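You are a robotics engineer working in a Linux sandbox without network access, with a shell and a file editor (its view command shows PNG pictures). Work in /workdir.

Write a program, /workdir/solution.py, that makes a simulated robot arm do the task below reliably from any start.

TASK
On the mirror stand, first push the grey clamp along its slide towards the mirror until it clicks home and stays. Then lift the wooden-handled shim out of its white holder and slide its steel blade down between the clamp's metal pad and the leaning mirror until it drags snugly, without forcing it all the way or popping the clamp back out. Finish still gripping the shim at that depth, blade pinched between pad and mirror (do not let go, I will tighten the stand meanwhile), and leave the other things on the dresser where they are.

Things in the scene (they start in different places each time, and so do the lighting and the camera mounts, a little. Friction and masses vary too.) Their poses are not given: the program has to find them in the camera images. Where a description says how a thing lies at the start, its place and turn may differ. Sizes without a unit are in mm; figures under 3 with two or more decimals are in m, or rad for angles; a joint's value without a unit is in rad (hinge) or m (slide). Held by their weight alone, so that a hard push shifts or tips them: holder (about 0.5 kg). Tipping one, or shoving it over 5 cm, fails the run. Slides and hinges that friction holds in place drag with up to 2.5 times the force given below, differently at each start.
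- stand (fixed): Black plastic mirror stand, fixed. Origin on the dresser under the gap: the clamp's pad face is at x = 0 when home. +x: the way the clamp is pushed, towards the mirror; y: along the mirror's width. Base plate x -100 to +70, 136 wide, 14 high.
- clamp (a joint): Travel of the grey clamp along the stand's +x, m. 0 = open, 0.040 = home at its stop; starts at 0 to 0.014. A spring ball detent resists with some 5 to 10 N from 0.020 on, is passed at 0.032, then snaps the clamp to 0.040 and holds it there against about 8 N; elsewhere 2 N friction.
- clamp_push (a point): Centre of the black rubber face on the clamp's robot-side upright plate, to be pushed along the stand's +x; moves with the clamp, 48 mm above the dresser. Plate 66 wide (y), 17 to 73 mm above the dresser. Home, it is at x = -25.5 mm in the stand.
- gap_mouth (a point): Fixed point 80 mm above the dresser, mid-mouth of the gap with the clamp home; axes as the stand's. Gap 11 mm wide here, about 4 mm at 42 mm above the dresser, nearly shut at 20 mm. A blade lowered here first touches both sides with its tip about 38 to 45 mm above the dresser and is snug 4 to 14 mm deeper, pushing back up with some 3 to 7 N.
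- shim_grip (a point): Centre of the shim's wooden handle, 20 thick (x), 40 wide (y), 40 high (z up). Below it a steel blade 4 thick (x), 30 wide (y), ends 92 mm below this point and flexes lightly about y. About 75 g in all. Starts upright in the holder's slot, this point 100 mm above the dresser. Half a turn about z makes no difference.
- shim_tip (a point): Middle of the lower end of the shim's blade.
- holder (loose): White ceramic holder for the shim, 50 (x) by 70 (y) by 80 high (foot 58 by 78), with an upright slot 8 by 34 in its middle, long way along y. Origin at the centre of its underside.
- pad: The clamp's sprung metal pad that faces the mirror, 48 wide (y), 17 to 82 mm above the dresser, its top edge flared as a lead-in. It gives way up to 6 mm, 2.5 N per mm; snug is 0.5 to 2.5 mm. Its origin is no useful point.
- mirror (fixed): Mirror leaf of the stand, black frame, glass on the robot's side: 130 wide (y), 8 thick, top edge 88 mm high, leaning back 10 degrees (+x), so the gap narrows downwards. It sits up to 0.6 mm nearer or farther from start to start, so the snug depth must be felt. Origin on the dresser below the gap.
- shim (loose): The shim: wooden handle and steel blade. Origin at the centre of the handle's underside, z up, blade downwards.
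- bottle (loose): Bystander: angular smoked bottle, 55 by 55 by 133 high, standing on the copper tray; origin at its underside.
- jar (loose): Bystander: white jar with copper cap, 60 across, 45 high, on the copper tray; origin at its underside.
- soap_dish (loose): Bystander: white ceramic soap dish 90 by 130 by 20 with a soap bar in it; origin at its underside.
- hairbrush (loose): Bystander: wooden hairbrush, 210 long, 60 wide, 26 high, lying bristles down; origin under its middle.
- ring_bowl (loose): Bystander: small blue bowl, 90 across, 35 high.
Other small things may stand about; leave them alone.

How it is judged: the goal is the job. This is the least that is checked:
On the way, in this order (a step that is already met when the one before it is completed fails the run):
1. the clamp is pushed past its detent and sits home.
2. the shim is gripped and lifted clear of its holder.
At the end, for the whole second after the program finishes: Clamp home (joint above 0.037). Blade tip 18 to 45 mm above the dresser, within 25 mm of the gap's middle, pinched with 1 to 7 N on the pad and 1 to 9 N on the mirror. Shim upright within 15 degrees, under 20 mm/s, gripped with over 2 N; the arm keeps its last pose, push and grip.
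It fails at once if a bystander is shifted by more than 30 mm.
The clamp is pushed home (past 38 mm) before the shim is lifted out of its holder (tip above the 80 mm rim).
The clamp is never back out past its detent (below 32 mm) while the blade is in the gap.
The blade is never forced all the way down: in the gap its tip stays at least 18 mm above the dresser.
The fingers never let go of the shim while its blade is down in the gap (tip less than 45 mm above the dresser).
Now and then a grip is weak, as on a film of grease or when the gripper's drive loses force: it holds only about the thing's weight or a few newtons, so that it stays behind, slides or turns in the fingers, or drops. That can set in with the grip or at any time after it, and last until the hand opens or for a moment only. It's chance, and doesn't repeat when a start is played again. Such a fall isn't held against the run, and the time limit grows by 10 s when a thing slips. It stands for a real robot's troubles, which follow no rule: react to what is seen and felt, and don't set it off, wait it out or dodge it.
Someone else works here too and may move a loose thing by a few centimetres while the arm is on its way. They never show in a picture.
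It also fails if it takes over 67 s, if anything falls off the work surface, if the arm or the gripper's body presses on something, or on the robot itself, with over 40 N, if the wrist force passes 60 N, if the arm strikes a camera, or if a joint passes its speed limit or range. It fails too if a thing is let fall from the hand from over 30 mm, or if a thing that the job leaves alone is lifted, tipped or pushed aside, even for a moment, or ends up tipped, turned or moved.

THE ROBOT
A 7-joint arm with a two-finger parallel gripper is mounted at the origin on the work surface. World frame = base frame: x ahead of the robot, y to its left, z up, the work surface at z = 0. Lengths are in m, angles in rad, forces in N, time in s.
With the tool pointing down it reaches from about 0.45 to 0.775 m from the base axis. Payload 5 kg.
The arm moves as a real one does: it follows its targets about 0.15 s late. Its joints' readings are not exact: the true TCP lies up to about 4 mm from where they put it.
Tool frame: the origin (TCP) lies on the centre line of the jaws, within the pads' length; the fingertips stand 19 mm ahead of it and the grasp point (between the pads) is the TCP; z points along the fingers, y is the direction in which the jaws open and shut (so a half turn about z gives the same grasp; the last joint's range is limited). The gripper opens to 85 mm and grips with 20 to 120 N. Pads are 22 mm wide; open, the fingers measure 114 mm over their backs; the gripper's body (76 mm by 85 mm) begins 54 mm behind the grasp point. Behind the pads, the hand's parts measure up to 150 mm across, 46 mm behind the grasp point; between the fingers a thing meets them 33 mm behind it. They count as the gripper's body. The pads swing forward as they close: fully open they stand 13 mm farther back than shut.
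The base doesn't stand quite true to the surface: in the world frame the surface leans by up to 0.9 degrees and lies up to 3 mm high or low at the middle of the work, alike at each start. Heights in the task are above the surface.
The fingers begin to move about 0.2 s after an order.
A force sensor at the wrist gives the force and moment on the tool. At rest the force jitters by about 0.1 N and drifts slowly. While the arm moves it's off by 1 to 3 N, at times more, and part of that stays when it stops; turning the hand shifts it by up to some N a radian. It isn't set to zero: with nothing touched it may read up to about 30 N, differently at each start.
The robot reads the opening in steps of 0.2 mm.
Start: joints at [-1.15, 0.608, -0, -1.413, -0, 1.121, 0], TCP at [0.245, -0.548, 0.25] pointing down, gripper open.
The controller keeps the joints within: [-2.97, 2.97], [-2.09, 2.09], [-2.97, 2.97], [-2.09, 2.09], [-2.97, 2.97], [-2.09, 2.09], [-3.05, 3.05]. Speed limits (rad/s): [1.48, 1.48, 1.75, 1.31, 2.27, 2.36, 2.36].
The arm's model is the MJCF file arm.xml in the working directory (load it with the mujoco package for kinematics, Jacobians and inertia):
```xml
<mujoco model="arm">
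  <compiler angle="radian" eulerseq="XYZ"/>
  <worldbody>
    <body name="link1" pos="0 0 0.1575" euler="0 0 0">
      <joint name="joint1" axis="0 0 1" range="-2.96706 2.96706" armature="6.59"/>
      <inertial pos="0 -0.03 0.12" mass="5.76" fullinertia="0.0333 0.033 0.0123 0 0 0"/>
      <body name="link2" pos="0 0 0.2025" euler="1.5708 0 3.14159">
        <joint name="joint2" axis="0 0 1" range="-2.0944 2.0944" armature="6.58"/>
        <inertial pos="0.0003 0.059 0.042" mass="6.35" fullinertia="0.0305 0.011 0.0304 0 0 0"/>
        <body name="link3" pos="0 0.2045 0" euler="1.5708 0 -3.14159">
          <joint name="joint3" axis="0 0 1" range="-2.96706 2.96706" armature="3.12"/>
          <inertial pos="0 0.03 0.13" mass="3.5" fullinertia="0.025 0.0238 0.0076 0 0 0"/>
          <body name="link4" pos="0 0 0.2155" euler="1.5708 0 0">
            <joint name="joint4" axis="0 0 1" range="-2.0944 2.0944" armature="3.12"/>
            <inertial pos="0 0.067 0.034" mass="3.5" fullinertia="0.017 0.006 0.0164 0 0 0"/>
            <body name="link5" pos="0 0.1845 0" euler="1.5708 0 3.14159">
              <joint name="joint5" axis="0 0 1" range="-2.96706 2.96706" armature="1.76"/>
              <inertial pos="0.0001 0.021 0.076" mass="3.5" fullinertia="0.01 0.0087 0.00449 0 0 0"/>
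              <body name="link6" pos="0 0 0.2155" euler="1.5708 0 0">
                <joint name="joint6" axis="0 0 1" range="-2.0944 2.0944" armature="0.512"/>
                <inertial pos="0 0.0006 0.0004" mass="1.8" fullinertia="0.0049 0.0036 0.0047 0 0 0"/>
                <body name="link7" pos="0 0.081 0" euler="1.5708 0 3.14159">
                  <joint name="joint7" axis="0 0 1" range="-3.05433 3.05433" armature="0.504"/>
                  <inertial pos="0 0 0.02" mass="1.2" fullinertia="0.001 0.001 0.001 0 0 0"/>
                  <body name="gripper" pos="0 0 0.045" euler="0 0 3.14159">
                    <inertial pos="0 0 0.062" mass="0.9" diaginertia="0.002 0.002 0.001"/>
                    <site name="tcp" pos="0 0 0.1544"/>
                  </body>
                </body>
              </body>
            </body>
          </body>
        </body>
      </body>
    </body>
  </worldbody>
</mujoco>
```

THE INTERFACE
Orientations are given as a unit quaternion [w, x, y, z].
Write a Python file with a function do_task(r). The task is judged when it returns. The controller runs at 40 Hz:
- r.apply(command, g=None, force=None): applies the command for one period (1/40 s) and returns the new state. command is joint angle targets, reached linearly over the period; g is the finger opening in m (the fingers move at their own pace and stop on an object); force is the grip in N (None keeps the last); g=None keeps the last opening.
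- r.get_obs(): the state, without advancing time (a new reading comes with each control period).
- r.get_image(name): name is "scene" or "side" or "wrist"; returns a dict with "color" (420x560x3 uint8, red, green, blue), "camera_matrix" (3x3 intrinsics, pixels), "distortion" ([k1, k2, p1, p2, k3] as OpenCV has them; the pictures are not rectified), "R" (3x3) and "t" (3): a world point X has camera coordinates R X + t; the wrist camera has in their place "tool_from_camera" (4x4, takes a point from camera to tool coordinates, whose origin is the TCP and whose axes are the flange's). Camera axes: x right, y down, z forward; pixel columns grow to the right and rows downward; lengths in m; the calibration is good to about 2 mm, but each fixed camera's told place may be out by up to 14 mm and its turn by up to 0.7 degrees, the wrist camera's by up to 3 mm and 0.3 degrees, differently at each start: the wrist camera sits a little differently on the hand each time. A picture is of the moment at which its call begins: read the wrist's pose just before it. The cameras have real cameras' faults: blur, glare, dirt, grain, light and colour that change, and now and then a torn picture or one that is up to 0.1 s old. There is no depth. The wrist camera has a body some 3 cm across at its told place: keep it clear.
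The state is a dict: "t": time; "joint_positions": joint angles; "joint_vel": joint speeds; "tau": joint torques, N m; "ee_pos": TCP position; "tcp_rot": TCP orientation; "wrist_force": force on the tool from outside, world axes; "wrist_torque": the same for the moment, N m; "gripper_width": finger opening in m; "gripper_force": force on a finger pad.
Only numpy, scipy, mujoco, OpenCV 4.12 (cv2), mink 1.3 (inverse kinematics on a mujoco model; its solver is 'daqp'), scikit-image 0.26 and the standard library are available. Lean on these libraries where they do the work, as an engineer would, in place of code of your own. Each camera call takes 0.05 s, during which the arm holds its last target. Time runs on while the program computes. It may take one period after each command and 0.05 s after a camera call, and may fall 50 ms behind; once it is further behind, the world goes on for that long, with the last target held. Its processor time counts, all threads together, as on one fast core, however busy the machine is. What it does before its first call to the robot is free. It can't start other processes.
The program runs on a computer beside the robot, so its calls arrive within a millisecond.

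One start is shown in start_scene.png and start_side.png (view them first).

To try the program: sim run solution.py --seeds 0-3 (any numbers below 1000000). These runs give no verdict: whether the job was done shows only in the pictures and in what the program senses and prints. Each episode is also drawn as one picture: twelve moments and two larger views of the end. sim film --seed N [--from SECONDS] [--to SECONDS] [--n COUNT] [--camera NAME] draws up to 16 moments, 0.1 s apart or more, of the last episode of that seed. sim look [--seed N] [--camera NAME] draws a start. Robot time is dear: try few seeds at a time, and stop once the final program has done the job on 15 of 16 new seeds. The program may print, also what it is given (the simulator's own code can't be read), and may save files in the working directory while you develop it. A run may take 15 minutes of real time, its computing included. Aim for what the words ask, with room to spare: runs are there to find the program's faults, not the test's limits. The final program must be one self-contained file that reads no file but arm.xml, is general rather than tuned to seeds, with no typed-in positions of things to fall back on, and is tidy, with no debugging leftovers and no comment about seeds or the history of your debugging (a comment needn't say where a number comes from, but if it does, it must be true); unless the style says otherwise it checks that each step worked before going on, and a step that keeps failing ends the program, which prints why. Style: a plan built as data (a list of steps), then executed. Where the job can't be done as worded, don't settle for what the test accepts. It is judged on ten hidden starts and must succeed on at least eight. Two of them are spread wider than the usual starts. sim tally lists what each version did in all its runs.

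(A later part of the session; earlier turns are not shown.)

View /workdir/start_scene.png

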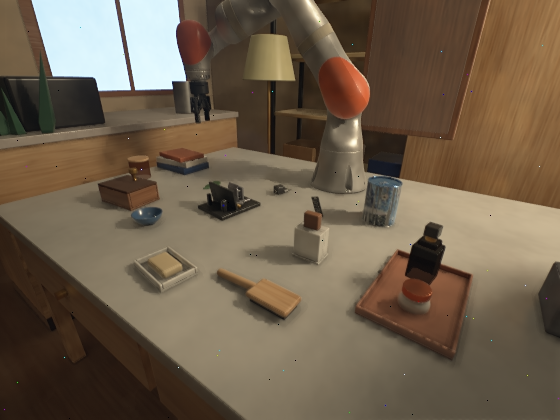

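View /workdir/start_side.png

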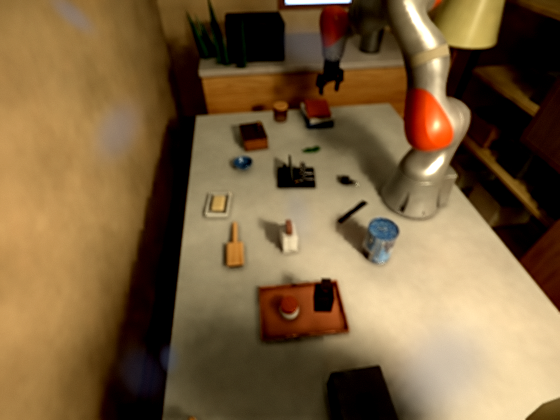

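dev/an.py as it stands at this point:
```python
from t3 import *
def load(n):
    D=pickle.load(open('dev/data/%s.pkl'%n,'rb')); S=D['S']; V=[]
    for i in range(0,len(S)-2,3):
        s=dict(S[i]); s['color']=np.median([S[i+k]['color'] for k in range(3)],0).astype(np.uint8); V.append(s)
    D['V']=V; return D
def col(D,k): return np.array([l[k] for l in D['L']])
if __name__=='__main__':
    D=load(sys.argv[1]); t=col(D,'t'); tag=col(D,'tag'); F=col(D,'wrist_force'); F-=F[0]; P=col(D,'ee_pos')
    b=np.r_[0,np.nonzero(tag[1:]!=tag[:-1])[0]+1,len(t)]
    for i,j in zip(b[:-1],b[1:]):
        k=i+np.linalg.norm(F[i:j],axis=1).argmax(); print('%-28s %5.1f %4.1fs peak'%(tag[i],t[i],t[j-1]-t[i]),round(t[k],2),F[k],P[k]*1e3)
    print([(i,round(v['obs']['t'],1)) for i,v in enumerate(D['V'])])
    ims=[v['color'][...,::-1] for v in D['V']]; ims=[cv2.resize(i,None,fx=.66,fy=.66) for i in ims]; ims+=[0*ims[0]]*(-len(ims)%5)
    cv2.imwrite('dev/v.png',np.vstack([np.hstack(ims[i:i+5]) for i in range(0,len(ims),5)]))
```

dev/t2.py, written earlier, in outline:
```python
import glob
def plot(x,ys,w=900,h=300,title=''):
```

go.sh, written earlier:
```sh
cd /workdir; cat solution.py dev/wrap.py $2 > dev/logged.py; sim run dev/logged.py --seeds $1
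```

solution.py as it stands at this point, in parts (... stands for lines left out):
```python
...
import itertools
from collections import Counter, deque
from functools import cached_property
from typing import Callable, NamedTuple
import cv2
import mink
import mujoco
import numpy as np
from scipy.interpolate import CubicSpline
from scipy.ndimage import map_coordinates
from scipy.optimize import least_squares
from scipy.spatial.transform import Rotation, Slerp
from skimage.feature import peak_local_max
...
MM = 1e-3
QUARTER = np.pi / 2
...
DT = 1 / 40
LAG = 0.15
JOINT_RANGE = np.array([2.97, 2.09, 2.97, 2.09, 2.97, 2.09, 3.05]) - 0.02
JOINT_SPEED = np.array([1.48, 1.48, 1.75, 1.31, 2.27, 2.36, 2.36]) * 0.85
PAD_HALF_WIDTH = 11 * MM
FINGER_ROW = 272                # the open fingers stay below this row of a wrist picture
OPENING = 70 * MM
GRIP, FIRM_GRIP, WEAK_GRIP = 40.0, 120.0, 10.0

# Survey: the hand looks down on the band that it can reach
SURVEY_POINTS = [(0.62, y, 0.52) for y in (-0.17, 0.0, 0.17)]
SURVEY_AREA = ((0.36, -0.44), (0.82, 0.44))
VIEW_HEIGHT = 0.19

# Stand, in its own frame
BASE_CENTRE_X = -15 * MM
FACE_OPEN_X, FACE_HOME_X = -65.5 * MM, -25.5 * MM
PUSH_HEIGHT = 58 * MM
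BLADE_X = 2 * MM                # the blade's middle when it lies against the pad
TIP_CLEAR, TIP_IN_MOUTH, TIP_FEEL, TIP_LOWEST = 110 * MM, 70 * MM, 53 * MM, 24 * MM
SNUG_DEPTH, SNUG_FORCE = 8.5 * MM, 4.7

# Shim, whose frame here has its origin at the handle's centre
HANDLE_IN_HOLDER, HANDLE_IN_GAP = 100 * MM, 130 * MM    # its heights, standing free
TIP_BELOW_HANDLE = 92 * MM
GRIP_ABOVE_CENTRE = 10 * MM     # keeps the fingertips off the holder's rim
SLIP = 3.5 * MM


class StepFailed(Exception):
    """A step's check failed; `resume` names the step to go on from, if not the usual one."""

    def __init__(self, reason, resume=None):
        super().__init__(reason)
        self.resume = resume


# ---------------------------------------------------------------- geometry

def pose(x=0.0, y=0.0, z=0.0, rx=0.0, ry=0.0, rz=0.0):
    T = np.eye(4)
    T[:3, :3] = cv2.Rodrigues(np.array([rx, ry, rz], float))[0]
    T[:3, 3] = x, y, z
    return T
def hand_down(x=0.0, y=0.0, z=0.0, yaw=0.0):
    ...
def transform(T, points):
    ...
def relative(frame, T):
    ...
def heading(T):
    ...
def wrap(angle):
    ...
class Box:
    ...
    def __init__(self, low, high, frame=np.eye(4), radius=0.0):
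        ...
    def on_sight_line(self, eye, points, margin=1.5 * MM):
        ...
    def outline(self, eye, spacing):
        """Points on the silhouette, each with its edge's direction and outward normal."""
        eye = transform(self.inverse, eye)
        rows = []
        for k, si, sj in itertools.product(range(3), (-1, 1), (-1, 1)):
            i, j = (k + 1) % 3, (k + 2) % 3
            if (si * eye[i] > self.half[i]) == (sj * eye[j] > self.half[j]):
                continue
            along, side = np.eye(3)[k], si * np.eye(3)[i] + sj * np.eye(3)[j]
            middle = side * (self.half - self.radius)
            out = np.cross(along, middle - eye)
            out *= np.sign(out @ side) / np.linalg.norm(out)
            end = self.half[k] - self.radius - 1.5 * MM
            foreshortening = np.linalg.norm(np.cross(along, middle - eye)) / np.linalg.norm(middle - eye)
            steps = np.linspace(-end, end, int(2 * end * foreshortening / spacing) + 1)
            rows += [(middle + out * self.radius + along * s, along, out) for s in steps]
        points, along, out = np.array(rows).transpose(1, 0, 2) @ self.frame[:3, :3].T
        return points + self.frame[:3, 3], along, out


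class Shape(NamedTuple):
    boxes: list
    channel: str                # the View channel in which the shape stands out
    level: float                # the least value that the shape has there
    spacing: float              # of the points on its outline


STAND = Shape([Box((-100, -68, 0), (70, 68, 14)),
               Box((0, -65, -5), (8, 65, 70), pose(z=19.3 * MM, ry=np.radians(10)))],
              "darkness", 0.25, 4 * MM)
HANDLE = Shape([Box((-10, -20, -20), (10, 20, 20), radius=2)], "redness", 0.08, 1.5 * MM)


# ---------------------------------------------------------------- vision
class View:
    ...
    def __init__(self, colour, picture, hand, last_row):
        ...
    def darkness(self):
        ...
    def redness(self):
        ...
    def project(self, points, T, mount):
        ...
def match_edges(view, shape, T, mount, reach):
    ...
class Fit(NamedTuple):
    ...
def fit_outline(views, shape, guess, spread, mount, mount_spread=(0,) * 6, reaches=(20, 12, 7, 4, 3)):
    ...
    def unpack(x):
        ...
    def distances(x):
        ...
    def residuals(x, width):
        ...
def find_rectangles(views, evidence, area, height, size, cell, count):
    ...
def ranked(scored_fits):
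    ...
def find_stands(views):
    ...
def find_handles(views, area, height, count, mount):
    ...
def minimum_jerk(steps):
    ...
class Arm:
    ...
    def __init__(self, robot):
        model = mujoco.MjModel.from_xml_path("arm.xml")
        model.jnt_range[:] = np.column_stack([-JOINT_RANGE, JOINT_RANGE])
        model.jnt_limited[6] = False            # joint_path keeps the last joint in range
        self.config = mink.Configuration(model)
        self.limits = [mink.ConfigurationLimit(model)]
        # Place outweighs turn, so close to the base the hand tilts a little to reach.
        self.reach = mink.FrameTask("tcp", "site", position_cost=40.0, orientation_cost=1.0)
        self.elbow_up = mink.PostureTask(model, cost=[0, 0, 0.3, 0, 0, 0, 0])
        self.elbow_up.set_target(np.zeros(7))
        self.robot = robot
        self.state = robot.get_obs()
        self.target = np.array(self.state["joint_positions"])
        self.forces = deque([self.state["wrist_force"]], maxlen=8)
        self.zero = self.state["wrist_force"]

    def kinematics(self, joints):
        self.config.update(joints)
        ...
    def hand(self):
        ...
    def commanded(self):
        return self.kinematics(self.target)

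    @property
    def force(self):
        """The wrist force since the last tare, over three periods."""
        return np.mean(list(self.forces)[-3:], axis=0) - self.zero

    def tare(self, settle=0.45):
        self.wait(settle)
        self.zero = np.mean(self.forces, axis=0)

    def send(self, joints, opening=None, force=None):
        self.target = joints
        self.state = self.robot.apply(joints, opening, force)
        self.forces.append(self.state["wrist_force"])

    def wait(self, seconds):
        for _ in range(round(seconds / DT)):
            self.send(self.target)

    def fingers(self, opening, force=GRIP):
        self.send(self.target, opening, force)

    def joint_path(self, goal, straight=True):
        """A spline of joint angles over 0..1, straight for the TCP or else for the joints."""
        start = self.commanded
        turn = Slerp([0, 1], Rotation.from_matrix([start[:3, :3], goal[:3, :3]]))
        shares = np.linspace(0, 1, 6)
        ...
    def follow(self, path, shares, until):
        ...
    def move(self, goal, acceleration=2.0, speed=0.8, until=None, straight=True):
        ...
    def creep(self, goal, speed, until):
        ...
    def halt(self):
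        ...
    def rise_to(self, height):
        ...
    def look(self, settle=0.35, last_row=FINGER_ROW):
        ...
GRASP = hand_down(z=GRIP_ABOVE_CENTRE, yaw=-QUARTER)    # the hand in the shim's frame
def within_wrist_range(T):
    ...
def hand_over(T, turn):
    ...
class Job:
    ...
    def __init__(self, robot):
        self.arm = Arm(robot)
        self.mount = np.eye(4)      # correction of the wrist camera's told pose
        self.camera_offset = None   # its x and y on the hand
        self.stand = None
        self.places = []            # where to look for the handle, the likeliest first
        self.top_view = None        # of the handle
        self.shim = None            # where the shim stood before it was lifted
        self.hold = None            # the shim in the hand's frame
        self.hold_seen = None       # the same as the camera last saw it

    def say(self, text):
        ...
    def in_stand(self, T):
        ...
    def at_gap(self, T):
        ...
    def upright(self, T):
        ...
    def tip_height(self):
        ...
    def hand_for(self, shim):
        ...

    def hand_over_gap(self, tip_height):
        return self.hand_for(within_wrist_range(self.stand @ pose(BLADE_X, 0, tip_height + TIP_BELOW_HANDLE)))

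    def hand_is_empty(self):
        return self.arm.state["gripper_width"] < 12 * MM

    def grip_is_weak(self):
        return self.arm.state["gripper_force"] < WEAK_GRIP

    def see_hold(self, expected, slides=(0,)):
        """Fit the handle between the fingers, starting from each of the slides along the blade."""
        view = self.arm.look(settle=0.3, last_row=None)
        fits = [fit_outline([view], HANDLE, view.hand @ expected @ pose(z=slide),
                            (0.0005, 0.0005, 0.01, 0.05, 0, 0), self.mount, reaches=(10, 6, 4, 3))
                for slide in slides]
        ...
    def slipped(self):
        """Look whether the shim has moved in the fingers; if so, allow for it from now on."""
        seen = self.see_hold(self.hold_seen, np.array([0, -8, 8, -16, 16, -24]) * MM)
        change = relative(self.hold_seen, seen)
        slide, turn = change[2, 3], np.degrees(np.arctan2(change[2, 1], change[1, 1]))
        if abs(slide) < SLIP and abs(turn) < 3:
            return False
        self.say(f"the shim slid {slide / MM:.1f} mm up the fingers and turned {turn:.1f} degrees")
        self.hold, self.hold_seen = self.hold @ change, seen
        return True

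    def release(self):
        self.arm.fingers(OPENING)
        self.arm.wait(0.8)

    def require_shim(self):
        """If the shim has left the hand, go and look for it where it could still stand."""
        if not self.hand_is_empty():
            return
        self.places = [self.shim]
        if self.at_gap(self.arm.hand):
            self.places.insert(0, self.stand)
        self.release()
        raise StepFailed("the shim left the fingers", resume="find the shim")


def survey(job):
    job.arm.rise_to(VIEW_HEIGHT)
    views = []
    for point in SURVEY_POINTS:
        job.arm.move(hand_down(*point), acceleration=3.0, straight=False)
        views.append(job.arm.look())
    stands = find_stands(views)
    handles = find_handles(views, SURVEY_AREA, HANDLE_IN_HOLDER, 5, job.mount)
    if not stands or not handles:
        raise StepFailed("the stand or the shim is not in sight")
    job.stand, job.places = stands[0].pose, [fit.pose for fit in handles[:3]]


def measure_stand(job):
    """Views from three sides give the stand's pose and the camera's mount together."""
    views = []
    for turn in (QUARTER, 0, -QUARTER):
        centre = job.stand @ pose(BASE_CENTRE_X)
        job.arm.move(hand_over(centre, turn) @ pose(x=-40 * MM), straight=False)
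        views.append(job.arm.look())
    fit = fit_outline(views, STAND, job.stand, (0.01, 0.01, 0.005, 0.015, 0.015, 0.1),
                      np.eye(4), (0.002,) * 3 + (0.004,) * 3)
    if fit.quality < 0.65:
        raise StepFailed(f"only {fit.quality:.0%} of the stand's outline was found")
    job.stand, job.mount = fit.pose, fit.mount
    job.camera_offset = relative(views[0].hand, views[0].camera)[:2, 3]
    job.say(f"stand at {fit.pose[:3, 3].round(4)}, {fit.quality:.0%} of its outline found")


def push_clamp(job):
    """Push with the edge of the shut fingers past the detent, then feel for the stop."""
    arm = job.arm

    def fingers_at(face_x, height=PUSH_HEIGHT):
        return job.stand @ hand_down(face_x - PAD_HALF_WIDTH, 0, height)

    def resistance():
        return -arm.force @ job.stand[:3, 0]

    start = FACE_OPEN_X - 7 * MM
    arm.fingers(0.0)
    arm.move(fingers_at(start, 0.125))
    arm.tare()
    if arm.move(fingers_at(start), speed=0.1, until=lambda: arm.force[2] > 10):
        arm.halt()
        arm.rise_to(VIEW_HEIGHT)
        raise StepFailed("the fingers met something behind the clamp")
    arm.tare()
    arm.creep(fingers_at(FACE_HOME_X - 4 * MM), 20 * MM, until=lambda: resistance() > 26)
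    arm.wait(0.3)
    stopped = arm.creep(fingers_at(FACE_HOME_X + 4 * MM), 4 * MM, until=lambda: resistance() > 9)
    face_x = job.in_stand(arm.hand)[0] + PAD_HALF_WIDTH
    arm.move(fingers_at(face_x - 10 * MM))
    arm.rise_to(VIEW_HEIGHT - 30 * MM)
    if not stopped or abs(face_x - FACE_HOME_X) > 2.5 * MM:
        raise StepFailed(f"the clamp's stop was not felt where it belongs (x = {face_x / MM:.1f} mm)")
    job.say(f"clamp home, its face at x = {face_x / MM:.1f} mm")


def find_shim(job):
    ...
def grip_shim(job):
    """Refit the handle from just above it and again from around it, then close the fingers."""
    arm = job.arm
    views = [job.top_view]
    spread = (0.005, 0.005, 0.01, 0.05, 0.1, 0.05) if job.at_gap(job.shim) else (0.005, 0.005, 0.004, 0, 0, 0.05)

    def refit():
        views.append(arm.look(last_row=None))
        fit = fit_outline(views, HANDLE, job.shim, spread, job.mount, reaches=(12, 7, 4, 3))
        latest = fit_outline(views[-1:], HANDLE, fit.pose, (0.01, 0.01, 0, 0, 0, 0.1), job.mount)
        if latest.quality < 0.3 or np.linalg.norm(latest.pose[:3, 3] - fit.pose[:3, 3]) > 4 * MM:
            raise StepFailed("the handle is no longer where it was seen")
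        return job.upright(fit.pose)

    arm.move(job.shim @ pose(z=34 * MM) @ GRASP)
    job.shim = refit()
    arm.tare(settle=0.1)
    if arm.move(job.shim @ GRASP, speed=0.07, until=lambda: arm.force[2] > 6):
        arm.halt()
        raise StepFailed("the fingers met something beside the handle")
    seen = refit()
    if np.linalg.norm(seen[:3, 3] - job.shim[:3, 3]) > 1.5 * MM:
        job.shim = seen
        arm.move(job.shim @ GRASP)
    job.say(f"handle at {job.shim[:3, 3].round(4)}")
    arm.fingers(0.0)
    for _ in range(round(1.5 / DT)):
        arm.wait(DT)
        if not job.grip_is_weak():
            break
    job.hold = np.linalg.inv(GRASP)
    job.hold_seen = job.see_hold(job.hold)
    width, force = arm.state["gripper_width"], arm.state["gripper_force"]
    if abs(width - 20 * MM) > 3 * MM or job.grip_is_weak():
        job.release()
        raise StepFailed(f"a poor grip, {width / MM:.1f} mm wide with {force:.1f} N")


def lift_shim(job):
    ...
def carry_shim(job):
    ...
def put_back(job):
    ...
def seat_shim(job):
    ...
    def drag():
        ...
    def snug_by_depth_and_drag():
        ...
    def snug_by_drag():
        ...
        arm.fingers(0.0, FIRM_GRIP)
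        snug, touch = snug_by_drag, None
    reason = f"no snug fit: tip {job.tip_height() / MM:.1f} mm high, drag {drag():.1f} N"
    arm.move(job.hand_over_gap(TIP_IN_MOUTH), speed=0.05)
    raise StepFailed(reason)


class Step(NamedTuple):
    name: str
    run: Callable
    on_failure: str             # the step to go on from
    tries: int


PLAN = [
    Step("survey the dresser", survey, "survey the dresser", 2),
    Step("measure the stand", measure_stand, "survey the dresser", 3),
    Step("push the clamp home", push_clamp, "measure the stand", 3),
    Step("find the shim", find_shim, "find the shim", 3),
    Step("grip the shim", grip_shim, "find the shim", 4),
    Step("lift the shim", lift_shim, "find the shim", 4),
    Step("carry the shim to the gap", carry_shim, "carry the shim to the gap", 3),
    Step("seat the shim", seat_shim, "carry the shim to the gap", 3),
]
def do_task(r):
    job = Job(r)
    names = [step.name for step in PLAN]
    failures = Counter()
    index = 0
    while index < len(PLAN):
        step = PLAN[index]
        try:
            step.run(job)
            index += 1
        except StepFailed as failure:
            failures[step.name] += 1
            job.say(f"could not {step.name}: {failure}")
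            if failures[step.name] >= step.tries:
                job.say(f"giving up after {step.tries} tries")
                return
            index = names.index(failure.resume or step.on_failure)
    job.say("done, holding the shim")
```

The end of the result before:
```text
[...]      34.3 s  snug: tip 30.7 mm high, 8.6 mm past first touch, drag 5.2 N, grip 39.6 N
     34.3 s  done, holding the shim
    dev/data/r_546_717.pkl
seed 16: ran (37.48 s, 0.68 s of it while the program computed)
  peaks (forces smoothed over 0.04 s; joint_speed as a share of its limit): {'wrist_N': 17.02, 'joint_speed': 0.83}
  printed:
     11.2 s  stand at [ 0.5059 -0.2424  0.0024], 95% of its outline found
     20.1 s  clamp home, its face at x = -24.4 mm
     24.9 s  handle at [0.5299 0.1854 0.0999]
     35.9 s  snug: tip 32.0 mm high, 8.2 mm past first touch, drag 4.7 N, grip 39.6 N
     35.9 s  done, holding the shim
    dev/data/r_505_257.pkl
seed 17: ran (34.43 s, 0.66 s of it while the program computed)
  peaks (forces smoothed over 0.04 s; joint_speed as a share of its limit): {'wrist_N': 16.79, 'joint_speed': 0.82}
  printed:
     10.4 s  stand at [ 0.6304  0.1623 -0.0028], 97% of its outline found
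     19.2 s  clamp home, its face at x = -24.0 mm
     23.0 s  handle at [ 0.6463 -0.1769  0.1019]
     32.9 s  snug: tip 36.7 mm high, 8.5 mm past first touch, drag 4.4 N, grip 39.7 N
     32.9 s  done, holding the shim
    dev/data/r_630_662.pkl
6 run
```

```bash
cd /workdir; cat > dev/t8.py <<'EOF'
from an import *
from t2 import plot
from solution import *
pl=[]
for n in sys.argv[1:]:
    D=load(n); V=D['V']; t=col(D,'t'); tag=col(D,'tag'); F=col(D,'wrist_force')@D['stand'][:3,:3]; P=transform(np.linalg.inv(D['stand']),col(D,'ee_pos'))*1e3
    i=np.nonzero(tag=='lift the shim')[0][0]-20; a=np.arange(i,len(t))
    pl.append(plot(t[a],list((F[a]-F[i-30]).T)+[col(D,'gripper_force')[a]/10,(P[a,2]-102)/10],950,330,n))
    ks=[k for k,v in enumerate(V) if 15e-3<v['obs']['gripper_width']<24e-3]; ref=np.linalg.inv(GRASP); out=[]
    for k in ks:
        v=mk(V[k],420); f=fit_outline([v],HANDLE,v.hand@ref,(.0005,.0005,.01,.05,0,0),D['mount'],reaches=(10,6,4,3)); h=relative(v.hand,f.pose); c=v6(relative(ref,h)); out.append('%.1f: z%.1f r%.1f q%.2f'%(V[k]['obs']['t'],c[2],c[3],f.quality))
        if k==ks[0]: ref=h
    print(n,out)
pl+=[0*pl[0]]*(len(pl)%2)
cv2.imwrite('dev/v.png',np.vstack([np.hstack(pl[i:i+2]) for i in range(0,len(pl),2)]))
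EOF
python dev/t8.py r_524_256 r_653_341 r_536_349 r_546_717 r_505_257 r_630_662 r_638_390 r_567_234
```

View /workdir/dev/v.png

```text
r_524_256 ['26.2: z-0.4 r0.3 q0.48', '27.3: z0.1 r0.7 q0.56', '30.5: z-0.1 r0.5 q0.65', '36.5: z2.7 r0.4 q0.64']
r_653_341 ['25.8: z-0.4 r0.5 q0.64', '27.0: z-0.1 r0.3 q0.61', '30.3: z0.3 r0.4 q0.66', '36.2: z0.4 r-0.1 q0.67']
r_536_349 ['26.1: z-0.3 r0.4 q0.44', '27.3: z0.2 r0.1 q0.53', '30.3: z0.2 r0.1 q0.56', '35.7: z0.1 r0.1 q0.53']
r_546_717 ['24.2: z-0.3 r-0.4 q0.46', '25.4: z0.0 r-0.2 q0.52', '28.4: z-0.1 r-0.3 q0.38', '34.3: z-0.0 r-0.8 q0.46']
r_505_257 ['25.9: z-0.4 r-0.2 q0.51', '27.0: z0.8 r-0.2 q0.49', '30.3: z-0.1 r-0.0 q0.69', '35.9: z-0.0 r-0.3 q0.70']
r_630_662 ['24.0: z-0.2 r0.5 q0.37', '25.1: z-0.1 r-0.3 q0.46', '28.2: z0.2 r-0.8 q0.42', '32.9: z-0.1 r-0.6 q0.60']
r_638_390 ['33.8: z4.9 r0.9 q0.57', '34.9: z0.1 r-0.2 q0.60', '38.0: z0.6 r-0.3 q0.65', '43.8: z2.0 r-0.3 q0.57']
r_567_234 ['26.4: z0.1 r0.4 q0.42', '32.1: z-0.6 r0.3 q0.47', '33.3: z-0.3 r-0.0 q0.49', '36.5: z-0.7 r0.4 q0.56', '42.1: z-0.6 r-0.3 q0.57']
```

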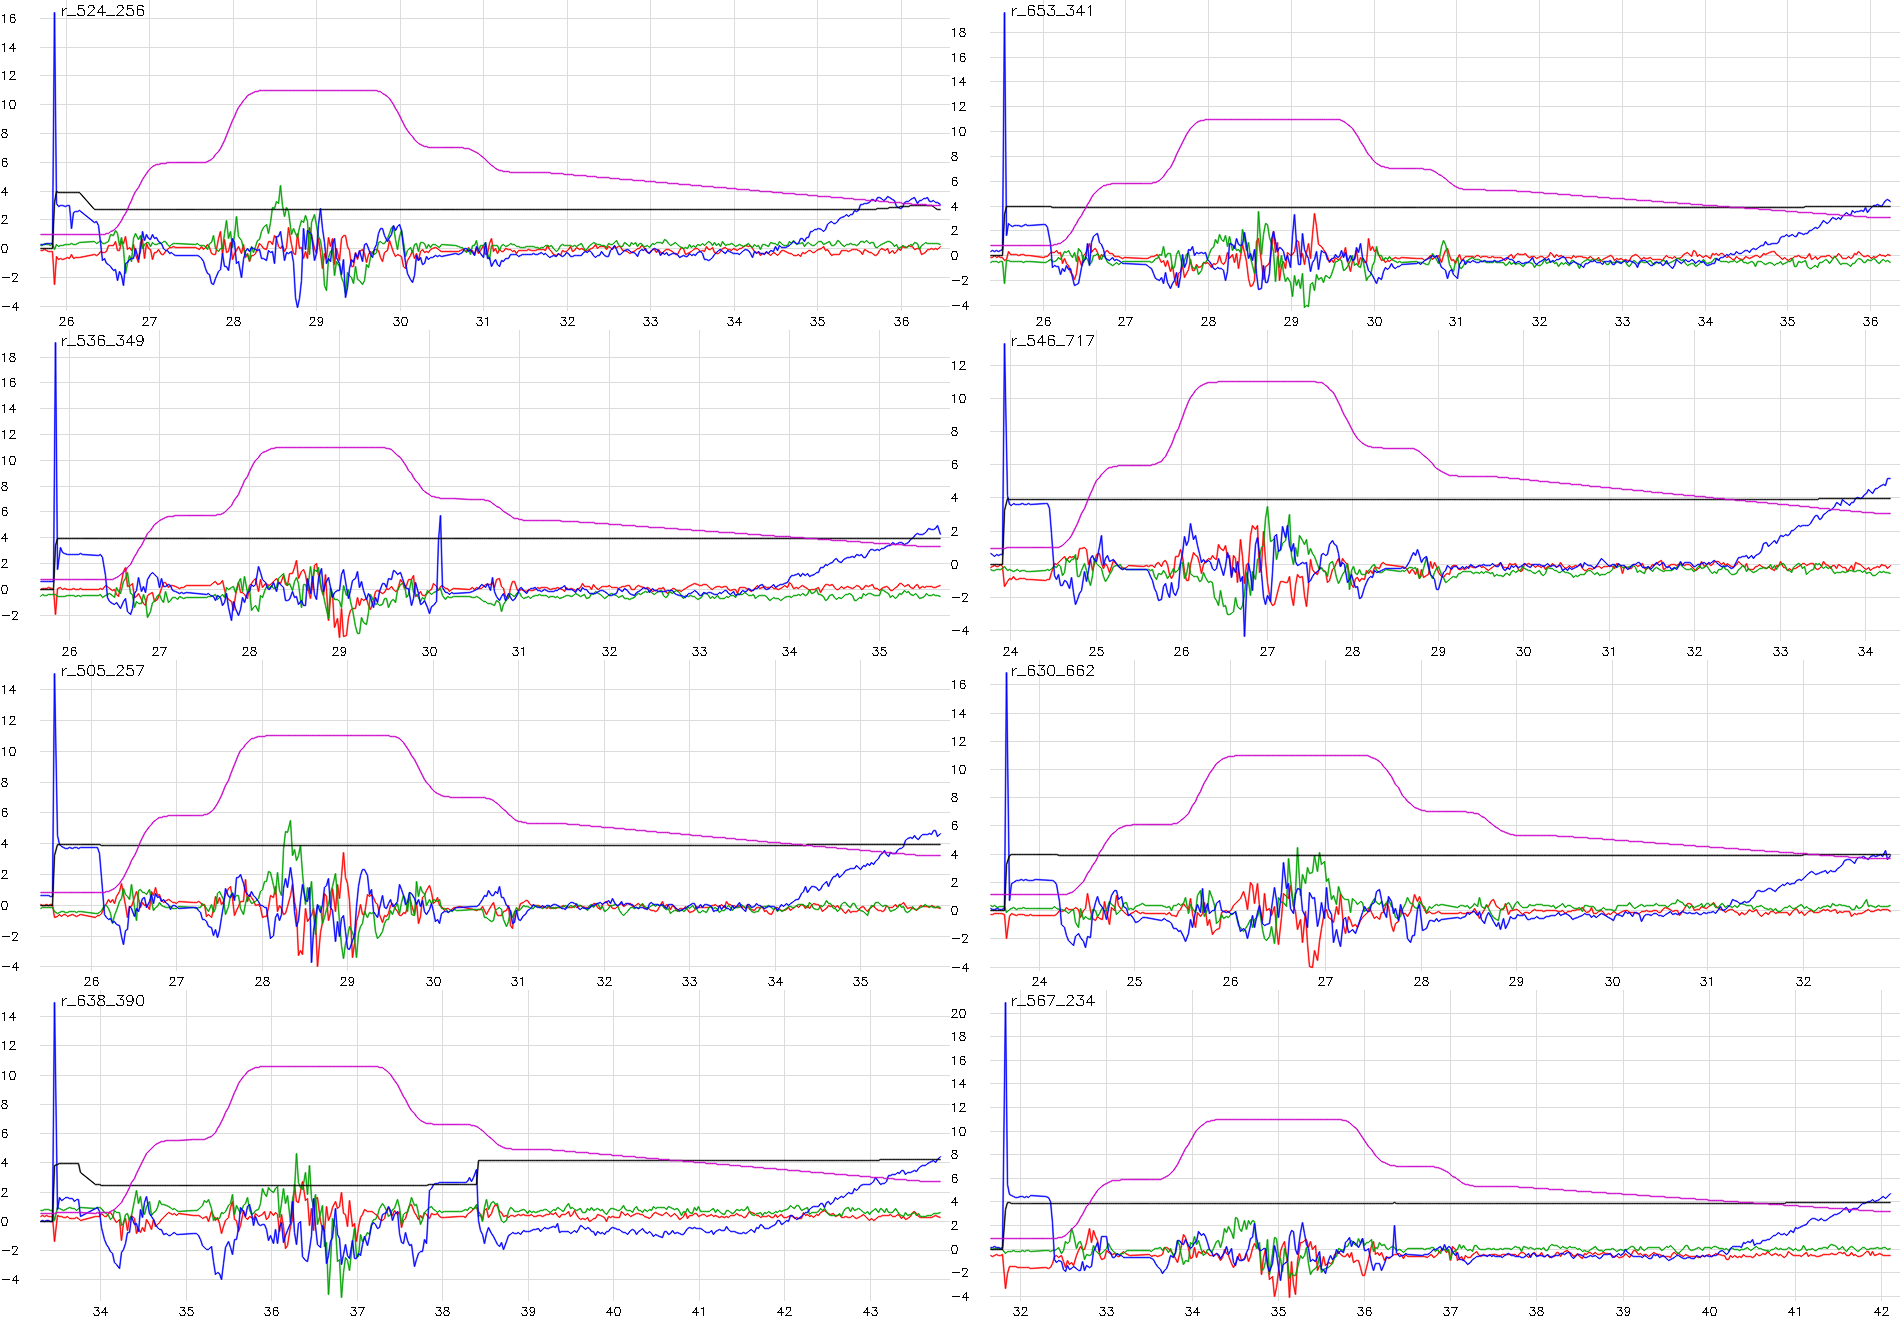

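```bash
cd /workdir; python - <<'EOF'
s=open('solution.py').read()
def rep(a,b):
    global s
    assert a in s,a
    s=s.replace(a,b)
rep("GRIP, FIRM_GRIP, WEAK_GRIP = 40.0, 120.0, 10.0","GRIP, FIRM_GRIP = 40.0, 120.0\nSOUND_GRIP, LEAST_GRIP = 32.0, 8.0  # pad forces: of a grip that is as ordered, of one that will do")
rep("BLADE_X = 2 * MM                # the blade's middle when it lies against the pad\n","MIRROR_LEAN, MIRROR_FOOT = np.radians(10), 19.3 * MM    # the glass meets x = 0 at that height\nBLADE_X = 1.5 * MM              # the blade's middle when it is snug\n")
rep("pose(z=19.3 * MM, ry=np.radians(10))","pose(z=MIRROR_FOOT, ry=MIRROR_LEAN)")
rep("110 * MM, 70 * MM, 53 * MM, 24 * MM","110 * MM, 68 * MM, 52 * MM, 24 * MM")
rep("SLIP = 3.5 * MM","SLIP = 2 * MM")
rep('''        return self.hand_for(within_wrist_range(self.stand @ pose(BLADE_X, 0, tip_height + TIP_BELOW_HANDLE)))''','''        """The hand's pose that puts the blade's tip midway between pad and mirror."""
        x = np.clip((tip_height - MIRROR_FOOT) * np.tan(MIRROR_LEAN) / 2, BLADE_X, 4.5 * MM)
        return self.hand_for(within_wrist_range(self.stand @ pose(x, 0, tip_height + TIP_BELOW_HANDLE)))''')
rep('''    def grip_is_weak(self):
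        return self.arm.state["gripper_force"] < WEAK_GRIP

''','')
rep('''    def tare(self''','''    @property
    def width(self):
        return self.state["gripper_width"]

    @property
    def grip(self):
        return self.state["gripper_force"]

    def tare(self''')
rep('''        return self.arm.state["gripper_width"] < 12 * MM''','''        return self.arm.width < 12 * MM''')
rep("        self.hold = None  ","        self.slot = None            # the same, when that was in the holder\n        self.hold = None  ")
rep("    views = []\n    for turn in","    job.arm.fingers(OPENING)\n    views = []\n    for turn in")
rep("self.places = [self.shim]\n        if self.at_gap","self.places = [self.slot]\n        if self.at_gap")
rep('''    def release(self):
        self.arm.fingers(OPENING)
        self.arm.wait(0.8)
''','''    def release(self):
        self.arm.fingers(OPENING)
        self.arm.wait(0.7)
        self.places = [self.slot]
''')
rep('''        self.places = [self.slot]
        if self.at_gap(self.arm.hand):
            self.places.insert(0, self.stand)
        self.release()
''','''        self.release()
        if self.at_gap(self.arm.hand):
            self.places.insert(0, self.stand)
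''')
a=s.index('''    arm.fingers(0.0)
    for _ in range(round(1.5'''); b=s.index("class Step(NamedTuple)")
s=s[:a]+'''    if not job.at_gap(job.shim):
        job.slot = job.shim
    arm.fingers(0.0)
    for _ in range(round(1.5 / DT)):
        arm.wait(DT)
        if arm.width < 22 * MM:
            break
    job.hold = np.linalg.inv(GRASP)
    job.hold_seen = job.see_hold(job.hold)
    job.require_shim()
    if not job.at_gap(job.shim) and (abs(arm.width - 20 * MM) > 3 * MM or arm.grip < SOUND_GRIP):
        reason = f"a poor grip, {arm.width / MM:.1f} mm wide with {arm.grip:.1f} N"
        job.release()
        raise StepFailed(reason)


def lift_shim(job):
    """Check the grip while the slot still guides the blade, then lift it clear."""
    arm = job.arm
    arm.move(job.hand_for(job.shim @ pose(z=50 * MM)), acceleration=0.6)
    slipped = job.slipped()
    job.require_shim()
    if not job.at_gap(job.shim) and (slipped or arm.grip < SOUND_GRIP):
        reason = f"the grip is not holding ({arm.grip:.1f} N)"
        lower_into_slot(job)
        raise StepFailed(reason)
    lift_clear(job)


def lift_clear(job):
    job.arm.move(pose(z=TIP_CLEAR - job.tip_height()) @ job.arm.commanded, acceleration=0.8)
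    job.require_shim()


def lower_into_slot(job, aside=0.0):
    """With the blade in the slot, lower the handle to just above the rim and let go."""
    job.arm.move(job.hand_for(job.slot @ pose(y=aside, z=3 * MM)), speed=0.1)
    job.release()


def put_back(job):
    """Stand the shim in the holder again, feeling for the slot, to grip it afresh."""
    arm = job.arm
    reason = f"the fingers have lost their force ({arm.grip:.1f} N)"
    lift_clear(job)
    arm.move(job.hand_for(job.slot @ pose(z=100 * MM)), acceleration=1.0)
    job.slipped()
    for aside in np.array([0, 3, -3, 6, -6]) * MM:
        job.require_shim()
        arm.move(job.hand_for(job.slot @ pose(y=aside, z=78 * MM)), acceleration=0.6)
        arm.tare()
        if not arm.creep(job.hand_for(job.slot @ pose(y=aside, z=65 * MM)), 10 * MM,
                         until=lambda: arm.force[2] > 1.1):
            lower_into_slot(job, aside)
            raise StepFailed(reason, resume="find the shim")
        arm.move(pose(z=6 * MM) @ arm.commanded)
        job.slipped()
    lift_clear(job)
    raise StepFailed(reason + ", and the blade will not go back into its slot")


def carry_shim(job):
    arm = job.arm
    arm.move(job.hand_over_gap(TIP_CLEAR), acceleration=1.0)
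    job.require_shim()
    arm.move(job.hand_over_gap(TIP_IN_MOUTH), acceleration=0.6)
    if job.slipped() or arm.grip < SOUND_GRIP:
        job.say(f"gripping harder ({arm.grip:.1f} N)")
        arm.fingers(0.0, FIRM_GRIP)
        arm.wait(0.3)
    job.require_shim()
    if arm.grip < LEAST_GRIP:
        put_back(job)


def seat_shim(job):
    """Lower the blade until its depth past first touch and its drag together say snug.

    Once the shim has slid in the fingers that depth is unsure, and the drag alone decides.
    """
    arm = job.arm
    speed = 6 * MM
    lead = speed * LAG / SNUG_DEPTH
    touch = None

    def drag():
        return arm.force @ job.stand[:3, 2]

    def snug_by_depth_and_drag():
        nonlocal touch
        if drag() < 1.2:
            touch = None
            return False
        if touch is None:
            touch = job.tip_height() + drag() / SNUG_FORCE * SNUG_DEPTH
        return (drag() / SNUG_FORCE + (touch - job.tip_height()) / SNUG_DEPTH) / 2 + lead > 1

    def snug_by_drag():
        return drag() / SNUG_FORCE + lead > 1

    def can_turn_back():
        return arm.grip < LEAST_GRIP and drag() < 0.8 and job.tip_height() > 42 * MM

    arm.move(job.hand_over_gap(TIP_FEEL), acceleration=0.4)
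    arm.tare()
    snug = snug_by_depth_and_drag
    for _ in range(6):
        if not snug():
            arm.creep(job.hand_over_gap(TIP_LOWEST), speed,
                      until=lambda: snug() or can_turn_back() or job.hand_is_empty())
        if can_turn_back() and not job.hand_is_empty():
            put_back(job)
        slipped = job.slipped()
        job.require_shim()
        state = f"tip {job.tip_height() / MM:.1f} mm high, drag {drag():.1f} N, grip {arm.grip:.1f} N"
        if not slipped and 3 < drag() < 7.5 and job.tip_height() < 44 * MM:
            job.say(f"snug: {state}" + (f", {(touch - job.tip_height()) / MM:.1f} mm past first touch" if touch else ""))
            if arm.grip < LEAST_GRIP:
                job.say("the grip is weak, but the shim must not be let go of here")
            return
        job.say(f"not yet snug: {state}; gripping harder")
        arm.fingers(0.0, FIRM_GRIP)
        arm.wait(0.3)
        snug, touch = snug_by_drag, None
    arm.move(job.hand_over_gap(TIP_IN_MOUTH), speed=0.05)
    raise StepFailed(f"no snug fit: {state}")


'''+s[b:]
open('solution.py','w').write(s)
EOF
cat > dev/emu.py <<'EOF'

# emulated faults (development only): the fingers are held nearly slack until the program opens them
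_ap=_R.apply
import os
MODE=open('dev/mode').read().split()
def _apply(s,q,g=None,force=None):
    if not hasattr(s,'st'): s.st=0; s.t0=None
    tag,delay,width,spoof=MODE[0],float(MODE[1]),float(MODE[2])*1e-3,float(MODE[3])
    t=s.r.get_obs()['t']
    if s.t0 is None and s.tag.startswith(tag): s.t0=t
    if s.st==0 and s.t0 is not None and t>s.t0+delay: s.st=1; print('EMU on',t)
    if s.st==1 and g is not None and g>.03: s.st=2; print('EMU off',t)
    if s.st==1 and width>.021 and t>s.t0+delay+.6: s.st=2; g,force=0.0,40
    if s.st==1: g,force=width,20
    o=_ap(s,q,g,force)
    if s.st==1 and spoof: o=dict(o,gripper_force=spoof)
    return o
_R.apply=_apply
EOF
echo seat 0.1 19.9 27 > dev/mode; sh dev/go.sh 14 dev/emu.py; python dev/t8.py r_536_349
```

View /workdir/dev/v.png

```text
seed 14: ran (36.39 s, 0.72 s of it while the program computed)
  peaks (forces smoothed over 0.04 s; joint_speed as a share of its limit): {'wrist_N': 17.89, 'joint_speed': 0.83}
  printed:
     11.4 s  stand at [ 5.365e-01 -1.507e-01  1.000e-04], 97% of its outline found
     20.3 s  clamp home, its face at x = -24.2 mm
     25.2 s  handle at [0.6623 0.0725 0.0987]
    EMU on 30.6333
     34.8 s  snug: tip 33.7 mm high, drag 4.5 N, grip 27.0 N, 8.2 mm past first touch
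     34.8 s  done, holding the shim
    dev/data/r_536_349.pkl
seed 14 drawn, picture: /workdir/pics/film_22_14.png
1 run
r_536_349 ['26.2: z-0.2 r0.5 q0.46', '27.4: z-0.1 r0.0 q0.57', '30.3: z0.1 r0.0 q0.56', '34.8: z0.0 r-0.2 q0.53']
```

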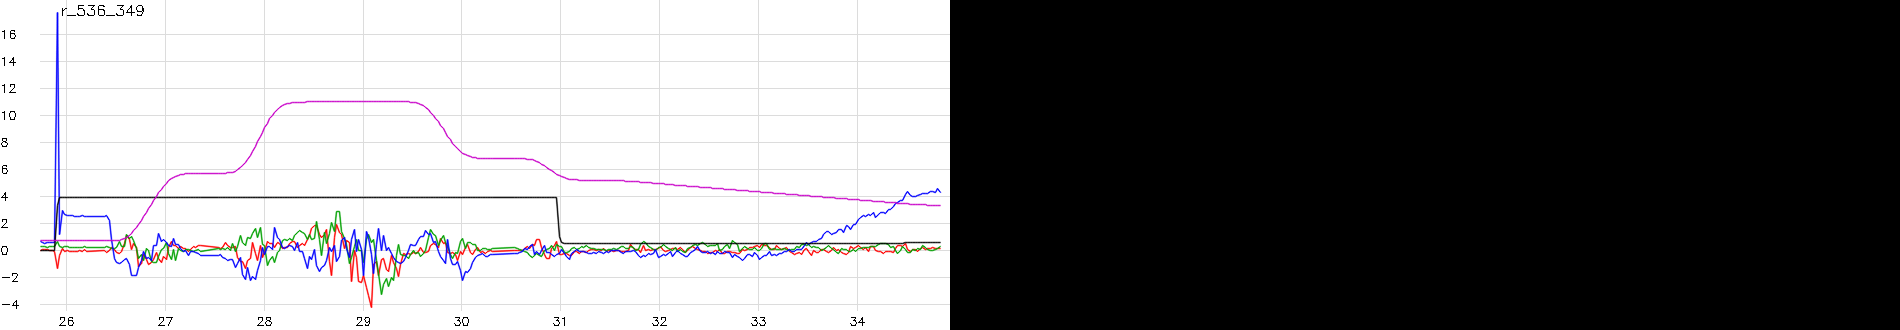

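```bash
cd /workdir; python - <<'EOF'
s=open('dev/emu.py').read()
s=s.replace("float(MODE[2])*1e-3","float(MODE[2])").replace("s.t0=None\n","s.t0=None; s.w=.0199; s.n=0\n",1).replace("width>.021","width<0")
s=s.replace("    if s.st==1: g,force=width,20\n","""    if s.st==1:
        s.n+=1
        if s.n>16: s.w+=np.clip(s.r.get_obs()['gripper_force']-width,-4,4)*0.8e-6
        g,force=(s.w if width>0 else .0215),20
""")
open('dev/emu.py','w').write(s)
EOF
echo seat 0.0 0.9 27 > dev/mode; sh dev/go.sh 14 dev/emu.py; python dev/t8.py r_536_349
```

View /workdir/dev/v.png

```text
seed 14: stopped at 67.00 s: out of time (67.0 s, 0.74 s of it while the program computed)
  peaks (forces smoothed over 0.04 s; joint_speed as a share of its limit): {'wrist_N': 23.71, 'joint_speed': 0.83}
  printed:
     11.3 s  stand at [ 5.364e-01 -1.507e-01  2.000e-04], 97% of its outline found
     20.2 s  clamp home, its face at x = -24.2 mm
     25.1 s  handle at [0.6623 0.0725 0.0986]
    EMU on 30.4167
     35.6 s  the shim slid 8.8 mm up the fingers and turned 0.5 degrees
     35.6 s  not yet snug: tip 37.4 mm high, drag 2.1 N, grip 27.0 N; gripping harder
     38.6 s  the shim slid 14.8 mm up the fingers and turned -0.3 degrees
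     38.6 s  not yet snug: tip 38.8 mm high, drag 1.9 N, grip 27.0 N; gripping harder
     41.0 s  the shim slid 8.4 mm up the fingers and turned 0.4 degrees
     41.0 s  not yet snug: tip 37.9 mm high, drag 22.5 N, grip 27.0 N; gripping harder
     41.9 s  not yet snug: tip 37.9 mm high, drag 22.2 N, grip 27.0 N; gripping harder
     42.7 s  not yet snug: tip 37.9 mm high, drag 22.0 N, grip 27.0 N; gripping harder
     43.5 s  not yet snug: tip 37.9 mm high, drag 22.1 N, grip 27.0 N; gripping harder
     45.1 s  could not seat the shim: no snug fit: tip 37.9 mm high, drag 22.1 N, grip 27.0 N
     46.6 s  the shim slid -31.2 mm up the fingers and turned -0.1 degrees
     46.6 s  gripping harder (27.0 N)
     52.9 s  the shim slid 12.6 mm up the fingers and turned 0.0 degrees
     52.9 s  not yet snug: tip 36.7 mm high, drag 0.2 N, grip 27.0 N; gripping harder
     55.8 s  the shim slid 13.9 mm up the fingers and turned -0.1 degrees
     55.8 s  not yet snug: tip 37.9 mm high, drag 0.1 N, grip 27.0 N; gripping harder
     57.5 s  the shim slid 4.6 mm up the fingers and turned 0.2 degrees
     57.5 s  not yet snug: tip 37.9 mm high, drag 22.9 N, grip 27.0 N; gripping harder
     58.3 s  not yet snug: tip 37.8 mm high, drag 22.5 N, grip 27.0 N; gripping harder
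     59.1 s  not yet snug: tip 37.8 mm high, drag 22.5 N, grip 27.0 N; gripping harder
     59.9 s  not yet snug: tip 37.8 mm high, drag 22.7 N, grip 27.0 N; gripping harder
     61.6 s  could not seat the shim: no snug fit: tip 37.8 mm high, drag 22.7 N, grip 27.0 N
     63.0 s  the shim slid -31.5 mm up the fingers and turned -0.3 degrees
     63.0 s  gripping harder (27.0 N)
    dev/data/r_536_349.pkl
seed 14 drawn, picture: /workdir/pics/film_23_14.png
1 run
r_536_349 ['26.1: z-0.2 r0.1 q0.38', '27.3: z0.1 r0.4 q0.51', '30.2: z0.2 r0.3 q0.58', '35.6: z8.8 r0.5 q0.54', '38.6: z2.9 r-0.1 q0.09', '41.0: z5.5 r-0.2 q0.07', '41.9: z3.2 r-0.2 q0.04', '42.7: z3.8 r-0.3 q0.09', '43.5: z3.7 r-0.2 q0.09', '46.6: z1.4 r0.4 q0.59', '52.9: z14.3 r0.4 q0.49', '55.8: z5.3 r-0.3 q0.05', '57.5: z5.4 r-0.3 q0.06', '58.3: z1.7 r-0.1 q0.06', '59.1: z5.8 r-0.4 q0.05', '59.9: z3.2 r-0.3 q0.05', '63.0: z1.5 r0.3 q0.53']
```

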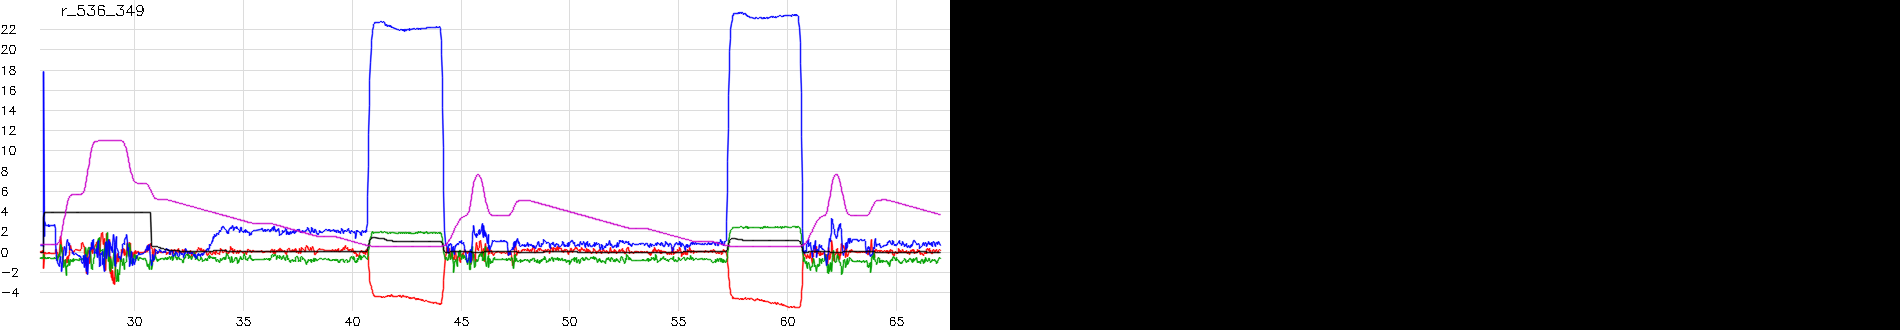

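```bash
cd /workdir; python - <<'EOF'
s=open('solution.py').read()
def rep(a,b):
    global s
    assert a in s,a
    s=s.replace(a,b)
rep("SOUND_GRIP, LEAST_GRIP = 32.0, 8.0  # pad forces: of a grip that is as ordered, of one that will do","SOUND_GRIP = 0.87               # the share of the ordered force that a sound grip puts on the pads")
rep("SNUG_DEPTH, SNUG_FORCE = 8.5 * MM, 4.7","HAND_LOWEST = 113 * MM          # over the gap: keeps the fingertips off the mirror's top\nSNUG_DEPTH, SNUG_FORCE = 8.5 * MM, 4.7")
rep("SLIP = 2 * MM\n","SLIP = 2 * MM\n\nLATEST_PUT_BACK = 43.0          # s; after this a fresh grip would overrun the time limit\n")
rep('''        self.zero = self.state["wrist_force"]

''','''        self.zero = self.state["wrist_force"]
        self.opening, self.squeeze, self.holding = None, GRIP, False

''')
rep('''    def tare(self''','''    @property
    def grip_is_weak(self):
        """A greasy grip and a failing drive both show as too little force on the pads."""
        return self.grip < SOUND_GRIP * self.squeeze

    def tare(self''')
rep('''    def send(self, joints, opening=None, force=None):
        self.target = joints
        self.state = self.robot.apply(joints, opening, force)
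''','''    def send(self, joints):
        """One control period; a held thing is gripped harder as soon as the grip weakens."""
        if self.holding and self.grip_is_weak:
            self.squeeze = FIRM_GRIP
        self.target = joints
        self.state = self.robot.apply(joints, self.opening, self.squeeze)
''')
rep('''    def fingers(self, opening, force=GRIP):
        self.send(self.target, opening, force)
''','''    def fingers(self, opening):
        """Takes effect with the next period."""
        self.opening, self.squeeze, self.holding = opening, GRIP, False
''')
rep('''        self.hold, self.hold_seen = self.hold @ change, seen
''','''        self.hold, self.hold_seen = self.hold @ change, seen
        self.arm.squeeze = FIRM_GRIP
''')
rep('''    def release(self):''','''    def needs_fresh_grip(self):
        return self.arm.grip_is_weak and not self.hand_is_empty() and self.arm.state["t"] < LATEST_PUT_BACK

    def release(self):''')
rep("or arm.grip < SOUND_GRIP):\n        reason = f\"a poor grip","or arm.grip_is_weak):\n        reason = f\"a poor grip")
rep('''        job.release()
        raise StepFailed(reason)
''','''        job.release()
        raise StepFailed(reason)
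    arm.holding = True
''')
a=s.index("def lift_shim"); b=s.index("class Step(NamedTuple)")
s=s[:a]+'''def lift_shim(job):
    """Check the grip while the slot still guides the blade, then lift it clear."""
    arm = job.arm
    arm.move(job.hand_for(job.shim @ pose(z=50 * MM)), acceleration=0.6)
    slipped = job.slipped()
    job.require_shim()
    if not job.at_gap(job.shim) and (slipped or arm.grip_is_weak):
        reason = f"the grip is not holding ({arm.grip:.1f} N)"
        lower_into_slot(job)
        raise StepFailed(reason)
    lift_clear(job)
    if job.needs_fresh_grip():
        put_back(job)


def lift_clear(job):
    rise = TIP_CLEAR - job.in_stand(job.arm.commanded @ job.hold)[2] + TIP_BELOW_HANDLE
    job.arm.move(pose(z=rise) @ job.arm.commanded, acceleration=0.6)
    job.require_shim()


def lower_into_slot(job, aside=0.0):
    """With the blade in the slot, lower the handle to just above the rim and let go."""
    goal = job.hand_for(job.slot @ pose(y=aside, z=3 * MM))
    goal[2, 3] = max(goal[2, 3], (job.slot @ GRASP)[2, 3])
    job.arm.move(goal, speed=0.1)
    job.release()


def put_back(job):
    """Stand the shim in the holder again, feeling for the slot, to grip it afresh."""
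    arm = job.arm
    reason = f"the grip has gone weak ({arm.grip:.1f} N)"
    lift_clear(job)
    job.slipped()
    arm.move(job.hand_for(job.slot @ pose(z=100 * MM)), acceleration=1.0)
    job.slipped()
    for aside in np.array([0, 3, -3, 6, -6]) * MM:
        job.require_shim()
        arm.move(job.hand_for(job.slot @ pose(y=aside, z=78 * MM)), acceleration=0.6)
        arm.tare()
        if not arm.creep(job.hand_for(job.slot @ pose(y=aside, z=65 * MM)), 10 * MM,
                         until=lambda: arm.force[2] > 1.1):
            lower_into_slot(job, aside)
            raise StepFailed(reason, resume="find the shim")
        arm.move(pose(z=6 * MM) @ arm.commanded)
        job.slipped()
    lift_clear(job)
    raise StepFailed(reason + ", and the slot was not found", resume="carry the shim to the gap")


def carry_shim(job):
    arm = job.arm
    arm.move(job.hand_over_gap(TIP_CLEAR), acceleration=1.0)
    job.require_shim()
    arm.move(job.hand_over_gap(TIP_IN_MOUTH), acceleration=0.6)
    if job.slipped():
        arm.wait(0.3)
    job.require_shim()
    if job.needs_fresh_grip():
        put_back(job)


def seat_shim(job):
    """Lower the blade until its depth past first touch and its drag together say snug.

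    Once the shim has slid in the fingers that depth is unsure, and the drag alone decides.
    """
    arm = job.arm
    speed = 6 * MM
    lead = speed * LAG / SNUG_DEPTH
    touch = None

    def drag():
        return arm.force @ job.stand[:3, 2]

    def snug_by_depth_and_drag():
        nonlocal touch
        if drag() < 1.2:
            touch = None
            return False
        if touch is None:
            touch = job.tip_height() + drag() / SNUG_FORCE * SNUG_DEPTH
        return (drag() / SNUG_FORCE + (touch - job.tip_height()) / SNUG_DEPTH) / 2 + lead > 1

    def snug_by_drag():
        return drag() / SNUG_FORCE + lead > 1

    def should_turn_back():
        return job.needs_fresh_grip() and drag() < 0.5 and job.tip_height() > 43 * MM

    def must_stop():
        return should_turn_back() or job.hand_is_empty() or job.in_stand(arm.hand)[2] < HAND_LOWEST

    arm.move(job.hand_over_gap(TIP_FEEL), acceleration=0.4)
    arm.tare()
    for snug in [snug_by_depth_and_drag] + 3 * [snug_by_drag]:
        if not (snug() or must_stop()):
            arm.creep(job.hand_over_gap(TIP_LOWEST), speed, until=lambda: snug() or must_stop())
        if should_turn_back():
            put_back(job)
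        slipped = job.slipped()
        job.require_shim()
        state = f"tip {job.tip_height() / MM:.1f} mm high, drag {drag():.1f} N, grip {arm.grip:.1f} N"
        if not slipped and 3 < drag() < 7.5 and job.tip_height() < 44 * MM:
            job.say(f"snug: {state}")
            return
        job.say(f"not yet snug: {state}")
    if arm.grip_is_weak and job.tip_height() < 47 * MM:
        raise Stuck(f"the grip is too weak to push the blade in or pull it out, and must not open here: {state}")
    lift_clear(job)
    raise StepFailed(f"no snug fit: {state}")


'''+s[b:]
rep('''# ---------------------------------------------------------------- geometry''','''class Stuck(Exception):
    """Nothing more can safely be tried."""


# ---------------------------------------------------------------- geometry''')
rep('''        except StepFailed as failure:''','''        except Stuck as failure:
            job.say(f"could not {step.name}, stopping: {failure}")
            return
        except StepFailed as failure:''')
open('solution.py','w').write(s)
s=open('dev/emu.py').read()
s=s.replace("gripper_force=spoof","gripper_force=spoof")
open('dev/emu.py','w').write(s)
EOF
echo carry 0.3 1.5 0 > dev/mode; sh dev/go.sh 18 dev/emu.py; echo seat 0.0 -1 0 > dev/mode; sh dev/go.sh 19 dev/emu.py
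```

```text
seed 18: ran (51.74 s, 0.67 s of it while the program computed)
  peaks (forces smoothed over 0.04 s; joint_speed as a share of its limit): {'wrist_N': 15.78, 'joint_speed': 0.83}
  printed:
     10.6 s  stand at [ 7.055e-01 -8.800e-02 -3.000e-04], 87% of its outline found
     19.4 s  clamp home, its face at x = -23.9 mm
     24.0 s  handle at [0.4991 0.2655 0.0994]
    EMU on 27.3333
    EMU off 36.2083
     36.9 s  could not carry the shim to the gap: the grip has gone weak (1.5 N)
     40.6 s  handle at [0.4994 0.2654 0.099 ]
     50.2 s  snug: tip 36.5 mm high, drag 5.1 N, grip 39.6 N
     50.2 s  done, holding the shim
    dev/data/r_705_412.pkl
seed 18 drawn, picture: /workdir/pics/film_24_18.png
1 run
seed 19: ran (33.95 s, 0.53 s of it while the program computed)
  peaks (forces smoothed over 0.04 s; joint_speed as a share of its limit): {'wrist_N': 16.69, 'joint_speed': 0.83}
  printed:
     10.8 s  stand at [ 0.4604 -0.2396  0.0005], 96% of its outline found
     19.6 s  clamp home, its face at x = -24.5 mm
     24.4 s  handle at [0.4837 0.0643 0.0992]
    EMU on 29.8833
     32.0 s  the shim slid -20.4 mm up the fingers and turned -0.3 degrees
     32.0 s  not yet snug: tip 26.8 mm high, drag 5.2 N, grip 121.9 N
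     32.4 s  snug: tip 26.8 mm high, drag 5.5 N, grip 121.9 N
     32.4 s  done, holding the shim
    dev/data/r_460_260.pkl
seed 19 drawn, picture: /workdir/pics/film_25_19.png
1 run
```

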